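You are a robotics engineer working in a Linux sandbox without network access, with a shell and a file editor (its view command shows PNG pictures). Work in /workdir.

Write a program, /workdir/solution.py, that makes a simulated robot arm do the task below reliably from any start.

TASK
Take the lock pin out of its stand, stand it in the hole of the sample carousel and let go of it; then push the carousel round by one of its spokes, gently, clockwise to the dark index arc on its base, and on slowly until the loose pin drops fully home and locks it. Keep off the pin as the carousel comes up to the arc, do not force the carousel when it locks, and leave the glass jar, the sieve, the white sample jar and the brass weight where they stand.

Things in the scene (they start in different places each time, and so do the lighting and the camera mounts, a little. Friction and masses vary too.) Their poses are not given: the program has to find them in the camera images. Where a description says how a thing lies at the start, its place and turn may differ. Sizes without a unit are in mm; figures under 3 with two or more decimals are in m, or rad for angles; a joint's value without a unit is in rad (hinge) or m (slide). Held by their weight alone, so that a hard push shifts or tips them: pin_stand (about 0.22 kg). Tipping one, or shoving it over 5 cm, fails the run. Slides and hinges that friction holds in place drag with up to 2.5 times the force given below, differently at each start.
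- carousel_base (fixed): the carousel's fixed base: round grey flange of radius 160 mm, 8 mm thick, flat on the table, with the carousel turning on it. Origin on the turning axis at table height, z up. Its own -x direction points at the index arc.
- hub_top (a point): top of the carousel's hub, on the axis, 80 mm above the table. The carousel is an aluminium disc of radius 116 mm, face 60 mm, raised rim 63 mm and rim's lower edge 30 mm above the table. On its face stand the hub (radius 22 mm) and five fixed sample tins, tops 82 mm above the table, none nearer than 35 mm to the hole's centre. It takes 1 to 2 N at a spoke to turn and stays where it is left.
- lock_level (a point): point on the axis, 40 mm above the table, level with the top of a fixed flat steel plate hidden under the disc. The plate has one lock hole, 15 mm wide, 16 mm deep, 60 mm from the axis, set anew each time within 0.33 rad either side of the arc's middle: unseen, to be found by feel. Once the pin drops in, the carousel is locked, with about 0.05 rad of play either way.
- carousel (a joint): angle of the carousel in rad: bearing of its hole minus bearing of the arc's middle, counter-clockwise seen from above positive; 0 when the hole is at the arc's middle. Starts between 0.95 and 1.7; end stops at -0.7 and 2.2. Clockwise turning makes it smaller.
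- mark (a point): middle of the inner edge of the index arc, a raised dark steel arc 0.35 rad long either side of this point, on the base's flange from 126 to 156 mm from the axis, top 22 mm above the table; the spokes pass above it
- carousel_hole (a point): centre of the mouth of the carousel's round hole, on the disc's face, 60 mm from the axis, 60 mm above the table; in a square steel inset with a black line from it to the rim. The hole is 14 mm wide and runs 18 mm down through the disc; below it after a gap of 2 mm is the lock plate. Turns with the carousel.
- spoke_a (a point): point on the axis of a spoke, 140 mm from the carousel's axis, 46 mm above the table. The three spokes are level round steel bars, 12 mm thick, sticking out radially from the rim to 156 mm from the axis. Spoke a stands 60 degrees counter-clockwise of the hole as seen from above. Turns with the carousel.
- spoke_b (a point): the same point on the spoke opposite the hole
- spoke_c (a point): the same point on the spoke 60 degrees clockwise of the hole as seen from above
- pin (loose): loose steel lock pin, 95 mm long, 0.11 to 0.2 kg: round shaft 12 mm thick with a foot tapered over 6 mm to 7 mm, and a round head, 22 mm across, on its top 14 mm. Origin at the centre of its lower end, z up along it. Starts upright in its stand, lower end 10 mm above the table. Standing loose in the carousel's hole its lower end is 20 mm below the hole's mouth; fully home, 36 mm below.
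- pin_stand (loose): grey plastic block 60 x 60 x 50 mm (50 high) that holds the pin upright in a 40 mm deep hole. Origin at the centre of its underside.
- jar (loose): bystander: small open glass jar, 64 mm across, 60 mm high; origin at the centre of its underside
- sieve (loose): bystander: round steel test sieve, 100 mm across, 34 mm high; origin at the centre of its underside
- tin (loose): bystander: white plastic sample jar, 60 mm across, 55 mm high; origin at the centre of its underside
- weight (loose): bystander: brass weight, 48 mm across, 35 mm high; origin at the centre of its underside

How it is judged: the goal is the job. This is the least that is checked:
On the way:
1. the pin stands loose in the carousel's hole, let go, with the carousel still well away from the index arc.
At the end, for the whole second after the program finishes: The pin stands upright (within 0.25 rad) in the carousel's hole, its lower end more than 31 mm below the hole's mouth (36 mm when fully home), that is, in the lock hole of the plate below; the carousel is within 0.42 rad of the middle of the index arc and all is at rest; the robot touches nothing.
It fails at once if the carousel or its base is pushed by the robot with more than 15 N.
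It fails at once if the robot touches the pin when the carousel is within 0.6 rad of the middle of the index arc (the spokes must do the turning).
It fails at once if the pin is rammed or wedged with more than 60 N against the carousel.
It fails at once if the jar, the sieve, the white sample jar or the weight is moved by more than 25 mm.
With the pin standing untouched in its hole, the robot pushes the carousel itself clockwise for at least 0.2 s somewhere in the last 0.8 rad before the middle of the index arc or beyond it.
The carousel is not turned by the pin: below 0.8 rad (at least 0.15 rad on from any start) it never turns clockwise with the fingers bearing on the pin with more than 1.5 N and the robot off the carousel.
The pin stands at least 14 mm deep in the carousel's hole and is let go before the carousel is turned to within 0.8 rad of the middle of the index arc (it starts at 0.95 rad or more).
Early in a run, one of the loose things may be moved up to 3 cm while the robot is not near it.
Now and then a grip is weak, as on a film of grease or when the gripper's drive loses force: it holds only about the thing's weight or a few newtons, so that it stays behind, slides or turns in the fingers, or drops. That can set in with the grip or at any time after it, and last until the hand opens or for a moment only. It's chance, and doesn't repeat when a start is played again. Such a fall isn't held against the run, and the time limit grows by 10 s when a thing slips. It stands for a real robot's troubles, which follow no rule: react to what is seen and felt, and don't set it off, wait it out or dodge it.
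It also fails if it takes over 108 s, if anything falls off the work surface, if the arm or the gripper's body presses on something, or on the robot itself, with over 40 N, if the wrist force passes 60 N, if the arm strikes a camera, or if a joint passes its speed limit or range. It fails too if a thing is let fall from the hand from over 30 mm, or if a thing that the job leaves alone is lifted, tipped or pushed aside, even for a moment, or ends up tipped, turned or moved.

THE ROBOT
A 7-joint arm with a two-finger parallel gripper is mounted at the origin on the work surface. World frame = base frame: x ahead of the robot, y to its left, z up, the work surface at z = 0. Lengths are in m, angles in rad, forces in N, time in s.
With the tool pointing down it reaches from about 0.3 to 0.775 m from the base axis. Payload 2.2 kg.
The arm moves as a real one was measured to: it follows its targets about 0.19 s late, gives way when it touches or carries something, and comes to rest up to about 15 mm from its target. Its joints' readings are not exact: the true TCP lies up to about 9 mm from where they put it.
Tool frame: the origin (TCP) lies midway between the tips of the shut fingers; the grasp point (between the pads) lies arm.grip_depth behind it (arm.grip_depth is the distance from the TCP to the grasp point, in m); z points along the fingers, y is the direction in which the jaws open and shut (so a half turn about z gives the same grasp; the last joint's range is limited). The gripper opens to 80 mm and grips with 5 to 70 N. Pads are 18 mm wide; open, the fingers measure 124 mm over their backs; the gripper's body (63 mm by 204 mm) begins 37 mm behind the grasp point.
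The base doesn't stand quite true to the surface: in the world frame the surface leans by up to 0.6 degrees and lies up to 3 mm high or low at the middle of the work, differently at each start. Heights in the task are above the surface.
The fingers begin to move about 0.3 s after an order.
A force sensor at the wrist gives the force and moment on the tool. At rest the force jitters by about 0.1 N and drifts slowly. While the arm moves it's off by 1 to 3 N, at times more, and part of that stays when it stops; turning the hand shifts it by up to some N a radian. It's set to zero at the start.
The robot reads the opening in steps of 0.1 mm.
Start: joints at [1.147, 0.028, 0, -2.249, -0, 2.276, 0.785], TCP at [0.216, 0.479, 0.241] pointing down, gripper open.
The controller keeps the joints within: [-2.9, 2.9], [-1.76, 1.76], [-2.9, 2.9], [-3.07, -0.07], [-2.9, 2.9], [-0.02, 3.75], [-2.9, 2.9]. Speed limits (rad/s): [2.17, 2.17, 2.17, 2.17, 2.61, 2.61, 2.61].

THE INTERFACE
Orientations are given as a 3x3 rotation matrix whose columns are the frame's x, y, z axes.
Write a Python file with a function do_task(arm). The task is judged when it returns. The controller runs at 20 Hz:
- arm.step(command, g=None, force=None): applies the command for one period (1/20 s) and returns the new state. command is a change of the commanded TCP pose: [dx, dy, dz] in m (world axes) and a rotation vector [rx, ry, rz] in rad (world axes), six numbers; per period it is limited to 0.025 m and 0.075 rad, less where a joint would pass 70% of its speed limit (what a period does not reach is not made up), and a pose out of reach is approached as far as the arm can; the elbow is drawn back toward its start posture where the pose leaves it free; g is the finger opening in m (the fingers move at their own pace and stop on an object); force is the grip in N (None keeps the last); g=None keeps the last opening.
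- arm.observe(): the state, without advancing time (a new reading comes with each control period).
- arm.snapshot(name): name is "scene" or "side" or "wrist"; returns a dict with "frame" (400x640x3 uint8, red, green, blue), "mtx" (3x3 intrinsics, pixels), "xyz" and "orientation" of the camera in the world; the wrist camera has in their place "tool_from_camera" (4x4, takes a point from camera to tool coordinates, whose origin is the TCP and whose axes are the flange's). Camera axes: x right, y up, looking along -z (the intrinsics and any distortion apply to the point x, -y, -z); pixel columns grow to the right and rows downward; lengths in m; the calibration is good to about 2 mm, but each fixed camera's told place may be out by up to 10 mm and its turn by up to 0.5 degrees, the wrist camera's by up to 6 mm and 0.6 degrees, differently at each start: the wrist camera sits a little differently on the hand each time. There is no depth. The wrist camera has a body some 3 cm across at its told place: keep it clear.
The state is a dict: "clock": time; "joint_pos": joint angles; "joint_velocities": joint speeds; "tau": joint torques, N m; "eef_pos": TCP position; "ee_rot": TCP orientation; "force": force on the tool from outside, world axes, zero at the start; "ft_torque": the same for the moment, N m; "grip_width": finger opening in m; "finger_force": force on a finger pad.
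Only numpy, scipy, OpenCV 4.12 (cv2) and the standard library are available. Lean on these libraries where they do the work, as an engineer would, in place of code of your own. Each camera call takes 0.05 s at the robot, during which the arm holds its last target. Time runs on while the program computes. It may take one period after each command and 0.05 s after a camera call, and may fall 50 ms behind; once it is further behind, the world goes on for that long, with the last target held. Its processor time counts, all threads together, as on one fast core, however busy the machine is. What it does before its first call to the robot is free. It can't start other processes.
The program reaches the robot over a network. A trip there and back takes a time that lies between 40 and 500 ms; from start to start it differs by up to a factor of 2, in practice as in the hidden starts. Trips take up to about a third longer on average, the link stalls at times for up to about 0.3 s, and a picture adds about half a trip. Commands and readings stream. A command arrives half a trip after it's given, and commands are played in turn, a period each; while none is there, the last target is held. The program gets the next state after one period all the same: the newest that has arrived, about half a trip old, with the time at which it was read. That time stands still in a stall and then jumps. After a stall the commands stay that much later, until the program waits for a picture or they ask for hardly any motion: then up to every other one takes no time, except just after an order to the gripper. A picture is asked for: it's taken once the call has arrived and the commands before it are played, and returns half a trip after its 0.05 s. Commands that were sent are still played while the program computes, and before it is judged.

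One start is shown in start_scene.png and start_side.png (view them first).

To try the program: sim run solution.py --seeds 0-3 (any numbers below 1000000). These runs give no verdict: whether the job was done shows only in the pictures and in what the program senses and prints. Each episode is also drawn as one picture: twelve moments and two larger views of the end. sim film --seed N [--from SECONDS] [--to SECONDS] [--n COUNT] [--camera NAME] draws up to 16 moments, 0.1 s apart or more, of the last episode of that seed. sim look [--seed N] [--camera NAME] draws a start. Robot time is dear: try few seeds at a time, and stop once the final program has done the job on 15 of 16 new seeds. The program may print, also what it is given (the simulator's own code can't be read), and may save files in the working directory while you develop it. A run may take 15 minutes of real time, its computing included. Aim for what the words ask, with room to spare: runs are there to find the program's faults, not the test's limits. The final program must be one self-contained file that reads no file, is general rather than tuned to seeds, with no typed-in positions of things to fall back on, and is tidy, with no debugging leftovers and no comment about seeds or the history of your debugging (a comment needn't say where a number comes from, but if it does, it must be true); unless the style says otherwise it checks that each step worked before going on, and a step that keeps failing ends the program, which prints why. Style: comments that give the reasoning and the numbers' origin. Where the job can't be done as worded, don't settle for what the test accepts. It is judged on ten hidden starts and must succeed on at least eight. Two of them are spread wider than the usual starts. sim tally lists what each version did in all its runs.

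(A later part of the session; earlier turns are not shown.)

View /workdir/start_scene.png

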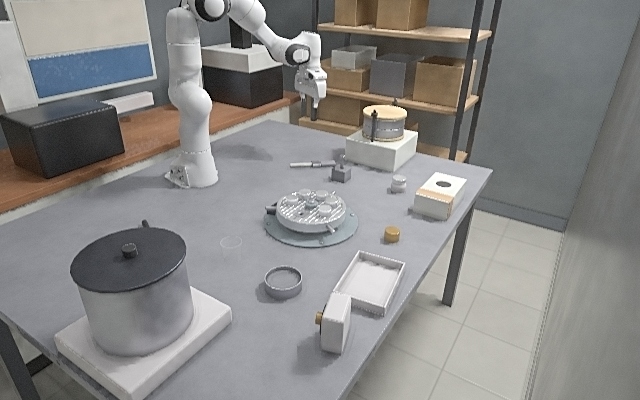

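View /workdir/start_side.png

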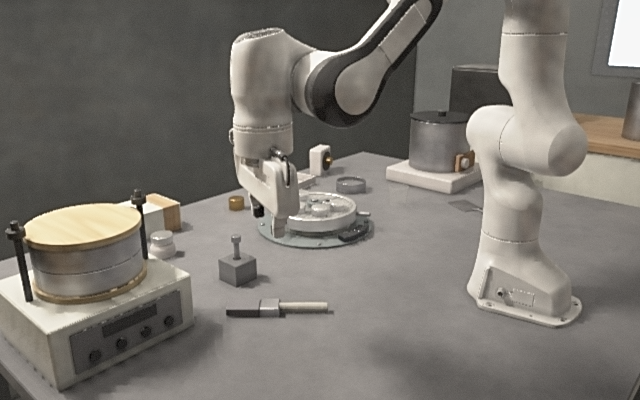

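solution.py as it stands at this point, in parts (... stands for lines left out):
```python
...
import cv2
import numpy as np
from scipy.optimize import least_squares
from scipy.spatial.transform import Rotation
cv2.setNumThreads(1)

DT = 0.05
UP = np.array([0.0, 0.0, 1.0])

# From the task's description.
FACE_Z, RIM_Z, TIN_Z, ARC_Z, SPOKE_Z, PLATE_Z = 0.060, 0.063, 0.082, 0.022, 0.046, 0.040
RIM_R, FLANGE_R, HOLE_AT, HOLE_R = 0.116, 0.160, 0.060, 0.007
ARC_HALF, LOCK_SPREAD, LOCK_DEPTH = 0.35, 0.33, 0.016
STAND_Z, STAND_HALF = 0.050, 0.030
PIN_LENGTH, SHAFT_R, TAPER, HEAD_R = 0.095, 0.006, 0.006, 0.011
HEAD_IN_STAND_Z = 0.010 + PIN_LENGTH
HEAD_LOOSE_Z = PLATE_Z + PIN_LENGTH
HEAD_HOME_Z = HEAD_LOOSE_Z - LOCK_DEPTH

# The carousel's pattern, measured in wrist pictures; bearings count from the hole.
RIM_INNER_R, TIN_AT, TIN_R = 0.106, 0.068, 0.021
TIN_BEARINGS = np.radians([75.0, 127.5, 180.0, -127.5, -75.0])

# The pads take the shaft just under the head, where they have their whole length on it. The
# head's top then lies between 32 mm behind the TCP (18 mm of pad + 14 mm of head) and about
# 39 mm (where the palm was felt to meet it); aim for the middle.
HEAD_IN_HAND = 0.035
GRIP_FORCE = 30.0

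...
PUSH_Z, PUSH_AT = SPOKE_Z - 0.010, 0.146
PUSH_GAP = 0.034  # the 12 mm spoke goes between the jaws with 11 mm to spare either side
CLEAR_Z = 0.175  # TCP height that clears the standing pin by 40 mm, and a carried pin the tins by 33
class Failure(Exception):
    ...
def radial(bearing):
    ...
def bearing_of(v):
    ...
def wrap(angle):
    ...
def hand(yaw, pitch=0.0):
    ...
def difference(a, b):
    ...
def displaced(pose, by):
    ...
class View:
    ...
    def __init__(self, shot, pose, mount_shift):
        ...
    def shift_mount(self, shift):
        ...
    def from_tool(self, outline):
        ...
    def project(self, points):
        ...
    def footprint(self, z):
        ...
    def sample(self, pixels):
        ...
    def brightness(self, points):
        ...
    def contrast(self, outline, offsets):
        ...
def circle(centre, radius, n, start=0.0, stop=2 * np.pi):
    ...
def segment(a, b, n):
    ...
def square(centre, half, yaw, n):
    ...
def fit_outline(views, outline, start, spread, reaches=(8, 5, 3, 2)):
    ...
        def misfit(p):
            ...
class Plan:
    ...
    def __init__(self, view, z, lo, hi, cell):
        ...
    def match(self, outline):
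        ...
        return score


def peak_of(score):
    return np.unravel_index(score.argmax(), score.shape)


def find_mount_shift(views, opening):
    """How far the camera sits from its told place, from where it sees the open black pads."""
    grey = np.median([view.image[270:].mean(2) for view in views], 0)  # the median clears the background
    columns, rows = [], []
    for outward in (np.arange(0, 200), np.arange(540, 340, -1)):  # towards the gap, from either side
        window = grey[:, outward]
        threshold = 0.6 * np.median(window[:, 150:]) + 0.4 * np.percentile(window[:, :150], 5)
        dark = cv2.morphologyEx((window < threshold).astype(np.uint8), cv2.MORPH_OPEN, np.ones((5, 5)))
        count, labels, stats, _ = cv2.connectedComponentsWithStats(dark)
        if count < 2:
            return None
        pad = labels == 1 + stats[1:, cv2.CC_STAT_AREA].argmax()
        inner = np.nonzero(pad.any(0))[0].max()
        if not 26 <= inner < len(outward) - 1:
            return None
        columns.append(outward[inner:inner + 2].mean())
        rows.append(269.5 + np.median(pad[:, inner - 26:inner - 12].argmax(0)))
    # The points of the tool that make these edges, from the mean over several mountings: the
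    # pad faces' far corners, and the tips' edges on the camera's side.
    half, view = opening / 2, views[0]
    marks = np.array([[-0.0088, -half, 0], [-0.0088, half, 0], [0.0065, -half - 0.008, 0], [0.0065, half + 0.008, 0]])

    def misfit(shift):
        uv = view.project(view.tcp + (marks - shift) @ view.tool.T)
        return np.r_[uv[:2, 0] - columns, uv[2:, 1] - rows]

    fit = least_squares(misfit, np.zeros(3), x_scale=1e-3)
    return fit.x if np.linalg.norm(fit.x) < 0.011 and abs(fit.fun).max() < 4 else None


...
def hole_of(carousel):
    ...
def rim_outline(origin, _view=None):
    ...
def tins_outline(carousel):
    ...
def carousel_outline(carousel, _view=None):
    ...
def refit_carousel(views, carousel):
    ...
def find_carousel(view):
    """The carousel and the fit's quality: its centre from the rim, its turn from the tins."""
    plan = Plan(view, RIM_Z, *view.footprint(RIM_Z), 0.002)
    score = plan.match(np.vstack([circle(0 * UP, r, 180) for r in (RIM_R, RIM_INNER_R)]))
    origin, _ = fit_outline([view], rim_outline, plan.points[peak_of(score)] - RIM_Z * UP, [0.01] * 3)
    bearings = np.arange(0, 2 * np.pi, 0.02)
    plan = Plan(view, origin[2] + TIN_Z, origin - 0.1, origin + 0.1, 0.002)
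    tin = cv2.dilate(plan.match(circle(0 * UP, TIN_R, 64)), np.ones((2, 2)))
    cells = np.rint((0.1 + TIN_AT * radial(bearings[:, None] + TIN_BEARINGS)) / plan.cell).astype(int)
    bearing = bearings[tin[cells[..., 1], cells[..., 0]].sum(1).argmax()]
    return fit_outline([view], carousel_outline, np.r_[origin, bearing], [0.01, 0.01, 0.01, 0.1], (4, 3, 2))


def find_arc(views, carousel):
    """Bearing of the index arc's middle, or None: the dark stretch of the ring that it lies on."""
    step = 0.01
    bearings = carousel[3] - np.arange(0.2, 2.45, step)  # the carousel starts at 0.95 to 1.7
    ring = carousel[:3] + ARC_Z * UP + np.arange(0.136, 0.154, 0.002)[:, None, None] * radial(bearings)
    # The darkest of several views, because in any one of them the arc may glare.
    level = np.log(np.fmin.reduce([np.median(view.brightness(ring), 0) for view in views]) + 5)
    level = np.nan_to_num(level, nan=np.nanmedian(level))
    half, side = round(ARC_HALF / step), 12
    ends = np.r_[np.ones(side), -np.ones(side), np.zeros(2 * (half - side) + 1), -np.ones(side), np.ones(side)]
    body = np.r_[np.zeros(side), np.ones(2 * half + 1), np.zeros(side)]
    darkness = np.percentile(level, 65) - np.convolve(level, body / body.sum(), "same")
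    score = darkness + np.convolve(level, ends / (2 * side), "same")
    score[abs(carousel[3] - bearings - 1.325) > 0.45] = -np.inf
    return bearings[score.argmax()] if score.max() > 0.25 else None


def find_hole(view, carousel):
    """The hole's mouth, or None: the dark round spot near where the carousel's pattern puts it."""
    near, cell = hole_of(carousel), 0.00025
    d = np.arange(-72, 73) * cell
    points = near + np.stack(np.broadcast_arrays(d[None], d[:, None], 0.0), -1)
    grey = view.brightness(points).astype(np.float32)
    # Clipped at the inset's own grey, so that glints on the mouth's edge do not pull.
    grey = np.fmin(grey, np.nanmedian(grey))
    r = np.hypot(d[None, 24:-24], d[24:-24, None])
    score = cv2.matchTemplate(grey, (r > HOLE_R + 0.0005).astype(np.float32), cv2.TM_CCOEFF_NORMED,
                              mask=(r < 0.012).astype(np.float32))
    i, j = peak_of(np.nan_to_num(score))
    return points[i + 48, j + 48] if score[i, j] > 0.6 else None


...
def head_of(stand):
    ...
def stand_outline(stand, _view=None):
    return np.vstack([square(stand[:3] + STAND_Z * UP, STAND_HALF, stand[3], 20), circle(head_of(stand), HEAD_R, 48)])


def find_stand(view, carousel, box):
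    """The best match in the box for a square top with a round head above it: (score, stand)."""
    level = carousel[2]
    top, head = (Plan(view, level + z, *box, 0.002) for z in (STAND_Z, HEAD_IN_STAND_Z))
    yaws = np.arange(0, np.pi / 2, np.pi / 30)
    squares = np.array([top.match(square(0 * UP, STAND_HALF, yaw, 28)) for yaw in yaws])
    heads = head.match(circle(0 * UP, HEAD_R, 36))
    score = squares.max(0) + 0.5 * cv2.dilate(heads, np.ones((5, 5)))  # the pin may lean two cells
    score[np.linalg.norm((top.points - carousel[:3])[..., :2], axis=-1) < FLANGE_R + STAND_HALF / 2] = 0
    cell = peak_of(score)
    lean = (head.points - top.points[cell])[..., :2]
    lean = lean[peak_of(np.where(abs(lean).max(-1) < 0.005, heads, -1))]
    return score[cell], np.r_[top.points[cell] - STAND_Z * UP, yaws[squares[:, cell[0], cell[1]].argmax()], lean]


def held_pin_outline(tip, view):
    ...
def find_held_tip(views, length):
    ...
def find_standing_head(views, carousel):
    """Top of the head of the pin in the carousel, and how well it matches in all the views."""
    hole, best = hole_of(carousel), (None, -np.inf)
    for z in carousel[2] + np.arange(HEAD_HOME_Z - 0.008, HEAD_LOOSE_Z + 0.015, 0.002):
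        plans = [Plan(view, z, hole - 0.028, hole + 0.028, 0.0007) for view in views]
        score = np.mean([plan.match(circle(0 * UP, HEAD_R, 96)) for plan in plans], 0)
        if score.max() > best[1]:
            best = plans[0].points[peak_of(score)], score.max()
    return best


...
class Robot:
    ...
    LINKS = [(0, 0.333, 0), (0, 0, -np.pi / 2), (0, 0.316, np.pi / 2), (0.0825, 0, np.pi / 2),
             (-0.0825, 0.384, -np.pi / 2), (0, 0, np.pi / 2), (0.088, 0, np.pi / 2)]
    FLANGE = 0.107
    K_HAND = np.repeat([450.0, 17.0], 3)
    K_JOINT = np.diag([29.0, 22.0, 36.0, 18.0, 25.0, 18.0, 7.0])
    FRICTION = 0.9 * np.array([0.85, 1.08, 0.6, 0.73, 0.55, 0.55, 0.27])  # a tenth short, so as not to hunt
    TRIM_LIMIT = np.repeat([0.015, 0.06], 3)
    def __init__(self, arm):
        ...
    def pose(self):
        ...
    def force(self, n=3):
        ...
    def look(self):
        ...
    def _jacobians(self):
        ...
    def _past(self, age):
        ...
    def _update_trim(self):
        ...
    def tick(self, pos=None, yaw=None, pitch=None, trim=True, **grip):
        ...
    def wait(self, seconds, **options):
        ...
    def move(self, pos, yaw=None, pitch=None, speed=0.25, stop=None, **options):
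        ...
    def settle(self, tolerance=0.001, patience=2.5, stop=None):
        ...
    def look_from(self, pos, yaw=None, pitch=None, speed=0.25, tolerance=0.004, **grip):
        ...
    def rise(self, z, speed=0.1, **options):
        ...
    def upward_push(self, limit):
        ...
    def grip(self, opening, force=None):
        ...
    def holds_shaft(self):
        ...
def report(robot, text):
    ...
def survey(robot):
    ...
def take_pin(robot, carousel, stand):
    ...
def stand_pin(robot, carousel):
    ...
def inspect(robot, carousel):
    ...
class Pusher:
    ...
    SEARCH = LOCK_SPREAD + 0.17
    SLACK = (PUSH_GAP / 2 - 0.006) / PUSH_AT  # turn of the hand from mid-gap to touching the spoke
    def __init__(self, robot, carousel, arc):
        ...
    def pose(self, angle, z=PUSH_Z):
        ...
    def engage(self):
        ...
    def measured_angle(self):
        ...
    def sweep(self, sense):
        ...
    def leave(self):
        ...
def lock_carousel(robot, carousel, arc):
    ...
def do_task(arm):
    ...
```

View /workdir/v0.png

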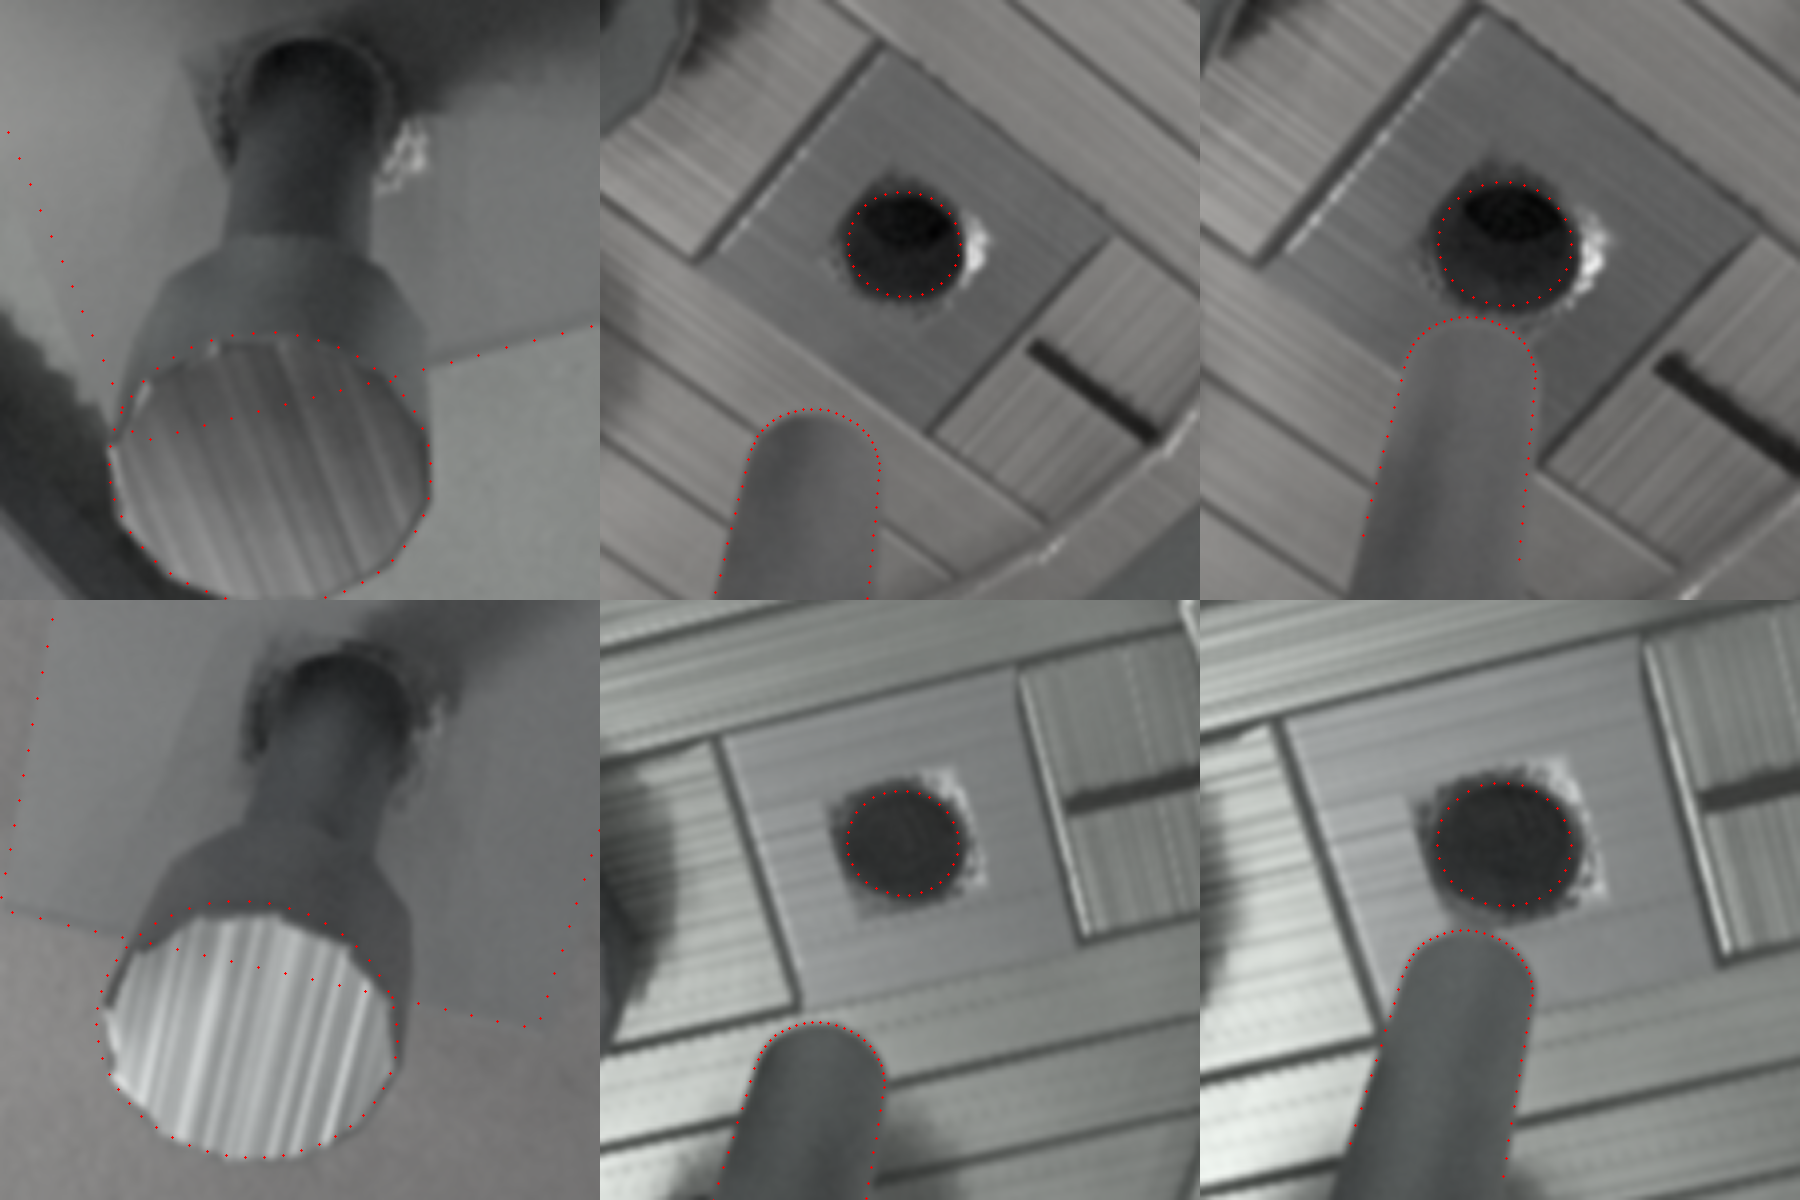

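```bash
cd /workdir; python3 - <<'E'
s=open('solution.py').read()
s=s.replace('''# The carousel's pattern, measured in wrist pictures; bearings count from the hole.
RIM_INNER_R, TIN_AT, TIN_R = 0.106, 0.068, 0.021
TIN_BEARINGS = np.radians([75.0, 127.5, 180.0, -127.5, -75.0])
''','''# Measured in wrist pictures. The tins' bearings count from the hole, the flange bolts' from the arc.
RIM_INNER_R, TIN_AT, TIN_R = 0.106, 0.068, 0.021
TIN_BEARINGS = np.radians([75.0, 127.5, 180.0, -127.5, -75.0])
BOLT_AT, BOLT_R, BOLT_Z = 0.146, 0.006, 0.012
BOLT_BEARINGS = np.radians([45.0, 135.0, -135.0, -45.0])
HEAD_TOP_R, HOLE_DARK_R = 0.0106, 0.0082  # the head's top face, and the hole's dark spot
''')
s=s.replace("circle(head_of(stand), HEAD_R, 48)])","\n                      circle(head_of(stand), HEAD_TOP_R, 48)])").replace(", \n",",\n").replace("circle(0 * UP, HEAD_R,","circle(0 * UP, HEAD_TOP_R,").replace("HOLE_R + 0.0005","HOLE_DARK_R").replace("HOLE_AT, HOLE_R = 0.116, 0.160, 0.060, 0.007","HOLE_AT = 0.116, 0.160, 0.060")
s=s.replace('''    return bearings[score.argmax()] if score.max() > 0.25 else None
''','''    if score.max() < 0.25:
        return None
    # Its shadow can draw the arc out by 0.1 rad at one end; the flange's bolts settle the bearing.
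    bearings = bearings[score.argmax()] + np.arange(-0.12, 0.121, step)
    places = BOLT_AT * radial(bearings[:, None] + BOLT_BEARINGS)
    score = sum(match_at(view, carousel[:3] + BOLT_Z * UP, places, BOLT_R, 0.0015) for view in views[:3])
    print(np.round(score,1))
    return bearings[score.argmax()]
''')
s=s.replace('''    plan = Plan(view, origin[2] + TIN_Z, origin - 0.1, origin + 0.1, 0.002)
    tin = cv2.dilate(plan.match(circle(0 * UP, TIN_R, 64)), np.ones((2, 2)))
    cells = np.rint((0.1 + TIN_AT * radial(bearings[:, None] + TIN_BEARINGS)) / plan.cell).astype(int)
    bearing = bearings[tin[cells[..., 1], cells[..., 0]].sum(1).argmax()]
''','''    places = TIN_AT * radial(bearings[:, None] + TIN_BEARINGS)
    bearing = bearings[match_at(view, origin + TIN_Z * UP, places, TIN_R, 0.002).argmax()]
''')
s=s.replace('''def find_mount_shift''','''def match_at(view, centre, places, radius, cell):
    """For each row of `places` (offsets from `centre`), the summed match of a circle at them, give or take a cell."""
    half = abs(places).max() + radius + 3 * cell
    plan = Plan(view, centre[2], centre - half, centre + half, cell)
    score = cv2.dilate(plan.match(circle(0 * UP, radius, 64)), np.ones((3, 3)))
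    cells = np.rint((half + places) / cell).astype(int)
    return cv2.blur(score, (3, 3))[cells[..., 1], cells[..., 0]].sum(1)


def find_mount_shift''')
open('solution.py','w').write(s)
E
python3 t2.py | sed 's/np.float..//g' | head -40;  cat solution.py rec.py | grep -v 'print(np.round' > run.py; sim run run.py --seeds 0-1
```

```text
[2.7 2.  1.3 1.  0.8 0.6 0.6 0.7 0.7 0.7 0.8 0.8 0.8 0.8 0.8 0.8 0.8 0.8 0.8 1.  1.  1.  1.  0.9 0.7]
54454 [ 0.0025 -0.0026  0.0018] [ 0.612  -0.0691  0.0021  4.0161] [((4.02), (0.86)), ((4.02), (0.91)), ((4.02), (0.92))] 1.3400000000000007 [(1.015003), (0.5378013), (0.5991558)]
[4.9 5.  4.8 4.4 3.6 2.6 1.6 1.2 0.7 0.5 0.6 0.6 0.6 0.6 0.7 0.8 0.8 0.8 0.8 0.8 0.7 0.7 0.8 0.8 0.9]
73205 [0.0017 0.0035 0.0007] [ 0.5752 -0.0041 -0.0006  4.9536] [((4.95), (0.91)), ((4.95), (0.94)), ((4.95), (0.86))] 1.3700000000000006 [(0.6077658), (0.62590116), (1.0519972)]
[2.4 1.5 0.7 0.6 0.7 0.9 1.1 1.3 1.1 1.1 1.  1.1 1.1 1.1 0.9 0.8 0.7 0.7 0.6 0.8 0.7 0.9 1.  0.9 0.9]
52620 [ 0.0035 -0.0013 -0.0007] [ 0.5682  0.0158 -0.0012  3.8855] [((3.88), (0.86)), ((3.89), (0.92)), ((3.96), (0.45))] 1.120000000000001 [(1.116487), (0.6500957), (0.5418575)]
[0.6 0.6 0.6 0.5 0.7 0.8 0.7 0.8 0.8 0.6 0.6 0.7 0.8 0.9 1.4 2.  2.3 3.3 4.  4.3 4.5 4.3 3.3 2.2 1.5]
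75451 [-0.0014 -0.0011  0.0023] [ 0.5845 -0.1084 -0.002   4.7227] [((4.71), (0.85)), ((4.72), (0.9)), ((4.73), (0.88))] 1.5000000000000009 [(0.93705916), (0.52308905), (0.5550268)]
[0.9 1.3 1.9 2.7 3.6 4.3 4.7 4.4 4.  3.5 2.5 1.9 1.1 0.4 0.3 0.5 0.8 0.9 1.  1.  0.9 0.8 0.5 0.5 0.4]
22567 [-0.0016 -0.0008 -0.0049] [0.5687 0.1125 0.001  4.3315] [((4.33), (0.96)), ((4.33), (0.95)), ((1.25), (0.73))] 1.6100000000000012 [(0.53754246), (0.88581645), (0.9556483)]
[4.4 4.6 4.5 3.4 3.3 1.9 1.3 0.4 0.5 0.3 0.5 0.7 0.9 1.  1.  1.  1.1 1.1 1.2 1.2 1.1 1.1 1.1 1.1 1.1]
95316 [-0.0048 -0.0021 -0.0032] [ 0.6007  0.0333 -0.0001  3.908 ] [((3.9), (0.84)), ((3.91), (0.96)), ((3.91), (0.9))] 0.9900000000000007 [(0.55774003), (0.61414343), (0.8896881)]
[0.4 0.4 0.5 0.5 0.5 0.6 0.7 0.7 0.7 0.5 0.4 0.4 0.4 0.4 0.9 1.6 2.3 3.4 4.  4.7 4.7 4.1 3.5 2.6 1.5]
36459 [-0.0009 -0.0026  0.0039] [0.5935 0.0669 0.0017 4.4772] [((4.48), (0.93)), ((4.48), (0.95)), ((4.48), (0.88))] 1.4600000000000009 [(0.58442587), (0.83132416), (1.0111829)]
[0.5 0.7 1.3 2.2 3.1 3.6 4.2 4.1 4.  3.5 2.6 2.3 1.2 0.8 0.2 0.3 0.4 0.5 0.8 1.  1.  0.8 0.9 0.8 0.8]
60453 [-0.0008  0.0012  0.001 ] [0.5885 0.1325 0.0012 4.4236] [((4.42), (0.9)), ((4.42), (0.91)), ((3.06), (0.53))] 1.5700000000000012 [(0.65236616), (0.9434892), (1.0497417)]
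0.63148075 [ 0.432   0.364   0.      0.2094 -0.002   0.002 ] [ 0.431   0.3655  0.0006  0.2829 -0.0011  0.0009] 0.6796875
[ 0.4338  0.3664  0.0072  0.2854 -0.0009 -0.001 ] 0.6796875
[ 0.6081 -0.0693  0.0027  4.0238] 0.6948051948051948
[ 0.6081 -0.069   0.0027  4.0223] 0.700374531835206
[ 0.0017 -0.0008  0.058 ] 0.625 0.047267913818359375 [(array([ 0.0013, -0.0005,  0.058 ]), (0.6666666666666666)), (array([ 0.0012, -0.001 ,  0.058 ]), (0.6875)), (array([ 0.0019, -0.0007,  0.058 ]), (0.7916666666666666)), (array([0.0092, 0.001 , 0.058 ]), (0.5833333333333334))]
[-0.0002 -0.001   0.    ]
[-0.0008  0.      0.    ]
0.69430435 [ 0.548  -0.306  -0.0028  1.3614  0.      0.004 ] [ 0.5481 -0.3053 -0.0017  1.315   0.      0.0017] 0.7265625
[ 0.5488 -0.3051  0.0011  1.3157 -0.      0.0008] 0.625
[ 0.5711 -0.003  -0.0007  4.9669] 0.6526315789473685
[ 0.5712 -0.0028 -0.0004  4.9675] 0.6438356164383562
[-0.0002 -0.0002  0.058 ] 0.8854166666666666 0.04584479331970215 [(array([-0.0002, -0.0001,  0.058 ]), (0.8958333333333334)), (array([-0.0002, -0.0002,  0.058 ]), (0.8541666666666666)), (array([-0.0002, -0.0001,  0.058 ]), (0.9166666666666666)), (array([ 0.0002, -0.    ,  0.058 ]), (0.9583333333333334))]
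[-0.0008 -0.001   0.    ]
[-0.0008 -0.0003  0.    ]
seed 0: ran (82.58 s, 1.38 s of it while the program computed)
  peaks (forces smoothed over 0.04 s; joint_speed as a share of its limit): {'wrist_N': 3.15, 'joint_speed': 0.4}
  printed:
      8.3 s  survey [ 0.0025 -0.0026  0.0018] [ 0.6133 -0.0705  0.0022  4.0156] 0.90 th 1.34 [ 0.4359  0.3688  0.0022  0.2094 -0.002   0.    ] 1.07
     14.0 s  stand [ 0.4324  0.3664  0.0023  0.2875 -0.0003 -0.0012] 0.70 0.61
     26.9 s  [ 0.608  -0.0685  0.0028  4.0231] 0.58 tip [ 0.0002 -0.0007  0.06  ] 0.90 hole [-0.0008 -0.0008  0.    ]
     31.6 s  reached 0.0230 [-0.0006  0.0003 -0.023 ] [ 4.3642 -5.3392 -0.1167]
     37.2 s  inspect [ 0.6088 -0.069   0.003   4.0192] 0.71 [-0.0091 -0.0084  0.137 ] 0.53
     37.2 s  push 3.72 -3.34 1.34
     44.4 s  1.394 0.029 -0.2 [-4.0914 -0.2279 -0.0782] 0.0
     44.9 s  1.356 0.040 0.3 [-3.5089 -0.1311 -0.0472] 0.0
     45.5 s  1.318 0.039 0.3 [-3.5369 -0.1571 -0.0221] 0.0
     45.9 s  1.266 0.078 2.7 [-1.0935  0.4006 -0.6026] 1.2
     46.4 s  stop 1.177 3.7 0.2
     52.3 s  inspect [ 0.6086 -0.0735  0.0013  3.9177] 0.56 [-0.014   0.0077  0.137 ] 0.48
     52.3 s  the pin stands 18 mm short of home
     52.3 s  push 3.72 -3.34 1.24
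     58.8 s  1.292 0.030 0.2 [-3.2591  0.2414  0.3971] 0.0
     59.3 s  1.254 0.042 0.5 [-2.8699  0.1838  0.0862] 0.0
     59.8 s  1.217 0.042 0.8 [-2.5822  0.3792  0.0172] 0.0
     60.3 s  1.165 0.078 3.5 [-0.0721  1.4641 -0.5185] 1.3
     60.8 s  stop 1.075 4.3 0.5
     66.7 s  inspect [ 0.6085 -0.0721  0.0023  3.8243] 0.67 [-0.0119  0.0098  0.137 ] 0.50
     66.7 s  the pin stands 18 mm short of home
     66.7 s  push 3.72 -3.34 1.15
     73.1 s  1.199 0.030 -0.1 [-2.4253  0.1014  0.2867] 0.0
     73.6 s  1.161 0.039 -0.1 [-2.3994 -0.0233  0.1166] 0.0
     74.1 s  1.123 0.038 0.2 [-2.0984  0.2219  0.382 ] 0.0
     74.6 s  1.071 0.079 2.7 [ 0.2908  1.2274 -0.3839] 1.2
     75.1 s  stop 0.982 3.3 -0.0
     80.9 s  inspect [ 0.6086 -0.0721  0.0024  3.7301] 0.69 [-0.0105  0.0105  0.137 ] 0.51
     80.9 s  the pin stands 18 mm short of home
     80.9 s  giving up: the pin does not drop home
    TAG 58222
seed 1: ran (83.38 s, 1.38 s of it while the program computed)
  peaks (forces smoothed over 0.04 s; joint_speed as a share of its limit): {'wrist_N': 3.47, 'joint_speed': 0.44}
  printed:
      9.0 s  survey [0.0017 0.0035 0.0007] [ 0.5763 -0.0039 -0.0024  4.9511] 0.92 th 1.35 [ 0.5494 -0.3094 -0.0024  1.3614  0.002   0.    ] 1.07
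     14.1 s  stand [ 0.5464 -0.3093 -0.0014  1.3176  0.0004  0.0047] 0.70 0.55
     24.7 s  [ 0.5718 -0.0023  0.0001  4.9647] 0.57 tip [ 0.0012 -0.0013  0.06  ] 0.84 hole [-0.001  -0.0003  0.    ]
     30.8 s  reached 0.0220 [-0.0002 -0.0003 -0.022 ] [-5.3869  0.5749  0.5433]
     36.2 s  inspect [ 0.5718 -0.0029 -0.0004  4.9573] 0.66 [-0.007   0.0056  0.133 ] 0.67
     36.2 s  push -3.73 3.34 1.36
     43.8 s  1.406 0.031 0.5 [-0.3679 -0.4482 -0.0479] 0.0
     44.3 s  1.369 0.030 0.2 [-0.8381 -0.5375  0.0906] 0.0
     44.8 s  1.331 0.032 1.1 [-0.1586 -1.0412 -1.0779] 0.6
     45.3 s  1.279 0.078 2.6 [ 0.9437 -2.0286 -0.6034] 1.2
     45.7 s  stop 1.189 3.7 0.4
     51.9 s  inspect [ 0.5726 -0.0042  0.0002  4.8437] 0.63 [-0.0147  0.0028  0.135 ] 0.45
     51.9 s  the pin stands 16 mm short of home
     51.9 s  push -3.73 3.34 1.24
     58.8 s  1.293 0.032 0.2 [-0.9819 -0.4863  0.0739] 0.0
     59.3 s  1.255 0.026 0.2 [-1.3127 -0.6767  0.0498] 0.0
     59.8 s  1.217 0.025 0.1 [-1.3851 -0.4686 -0.0635] 0.0
     60.3 s  1.165 0.072 2.8 [ 0.1764 -2.6816 -1.4081] 1.5
     60.7 s  stop 1.076 3.4 0.3
     66.8 s  inspect [ 0.5727 -0.0037  0.0006  4.7432] 0.69 [-0.014   0.0035  0.135 ] 0.42
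     66.8 s  the pin stands 16 mm short of home
     66.8 s  push -3.73 3.34 1.14
     73.7 s  1.192 0.031 -0.2 [-1.6871 -0.657   0.3809] 0.0
     74.2 s  1.154 0.028 -0.0 [-1.6469 -0.7555  0.1336] 0.0
     74.7 s  1.117 0.024 0.2 [-1.8582 -1.0454 -0.1292] 0.0
     75.2 s  1.065 0.070 2.5 [-0.0764 -2.6093 -1.3799] 1.4
     75.6 s  stop 0.975 3.2 0.0
     81.7 s  inspect [ 0.5723 -0.0043 -0.0008  4.6314] 0.64 [-0.0154  0.0056  0.133 ] 0.41
     81.7 s  the pin stands 14 mm short of home
     81.7 s  giving up: the pin does not drop home
    TAG 70556
seed 0 drawn, picture: /workdir/pics/film_16_0.png
seed 1 drawn, picture: /workdir/pics/film_16_1.png
2 run
```

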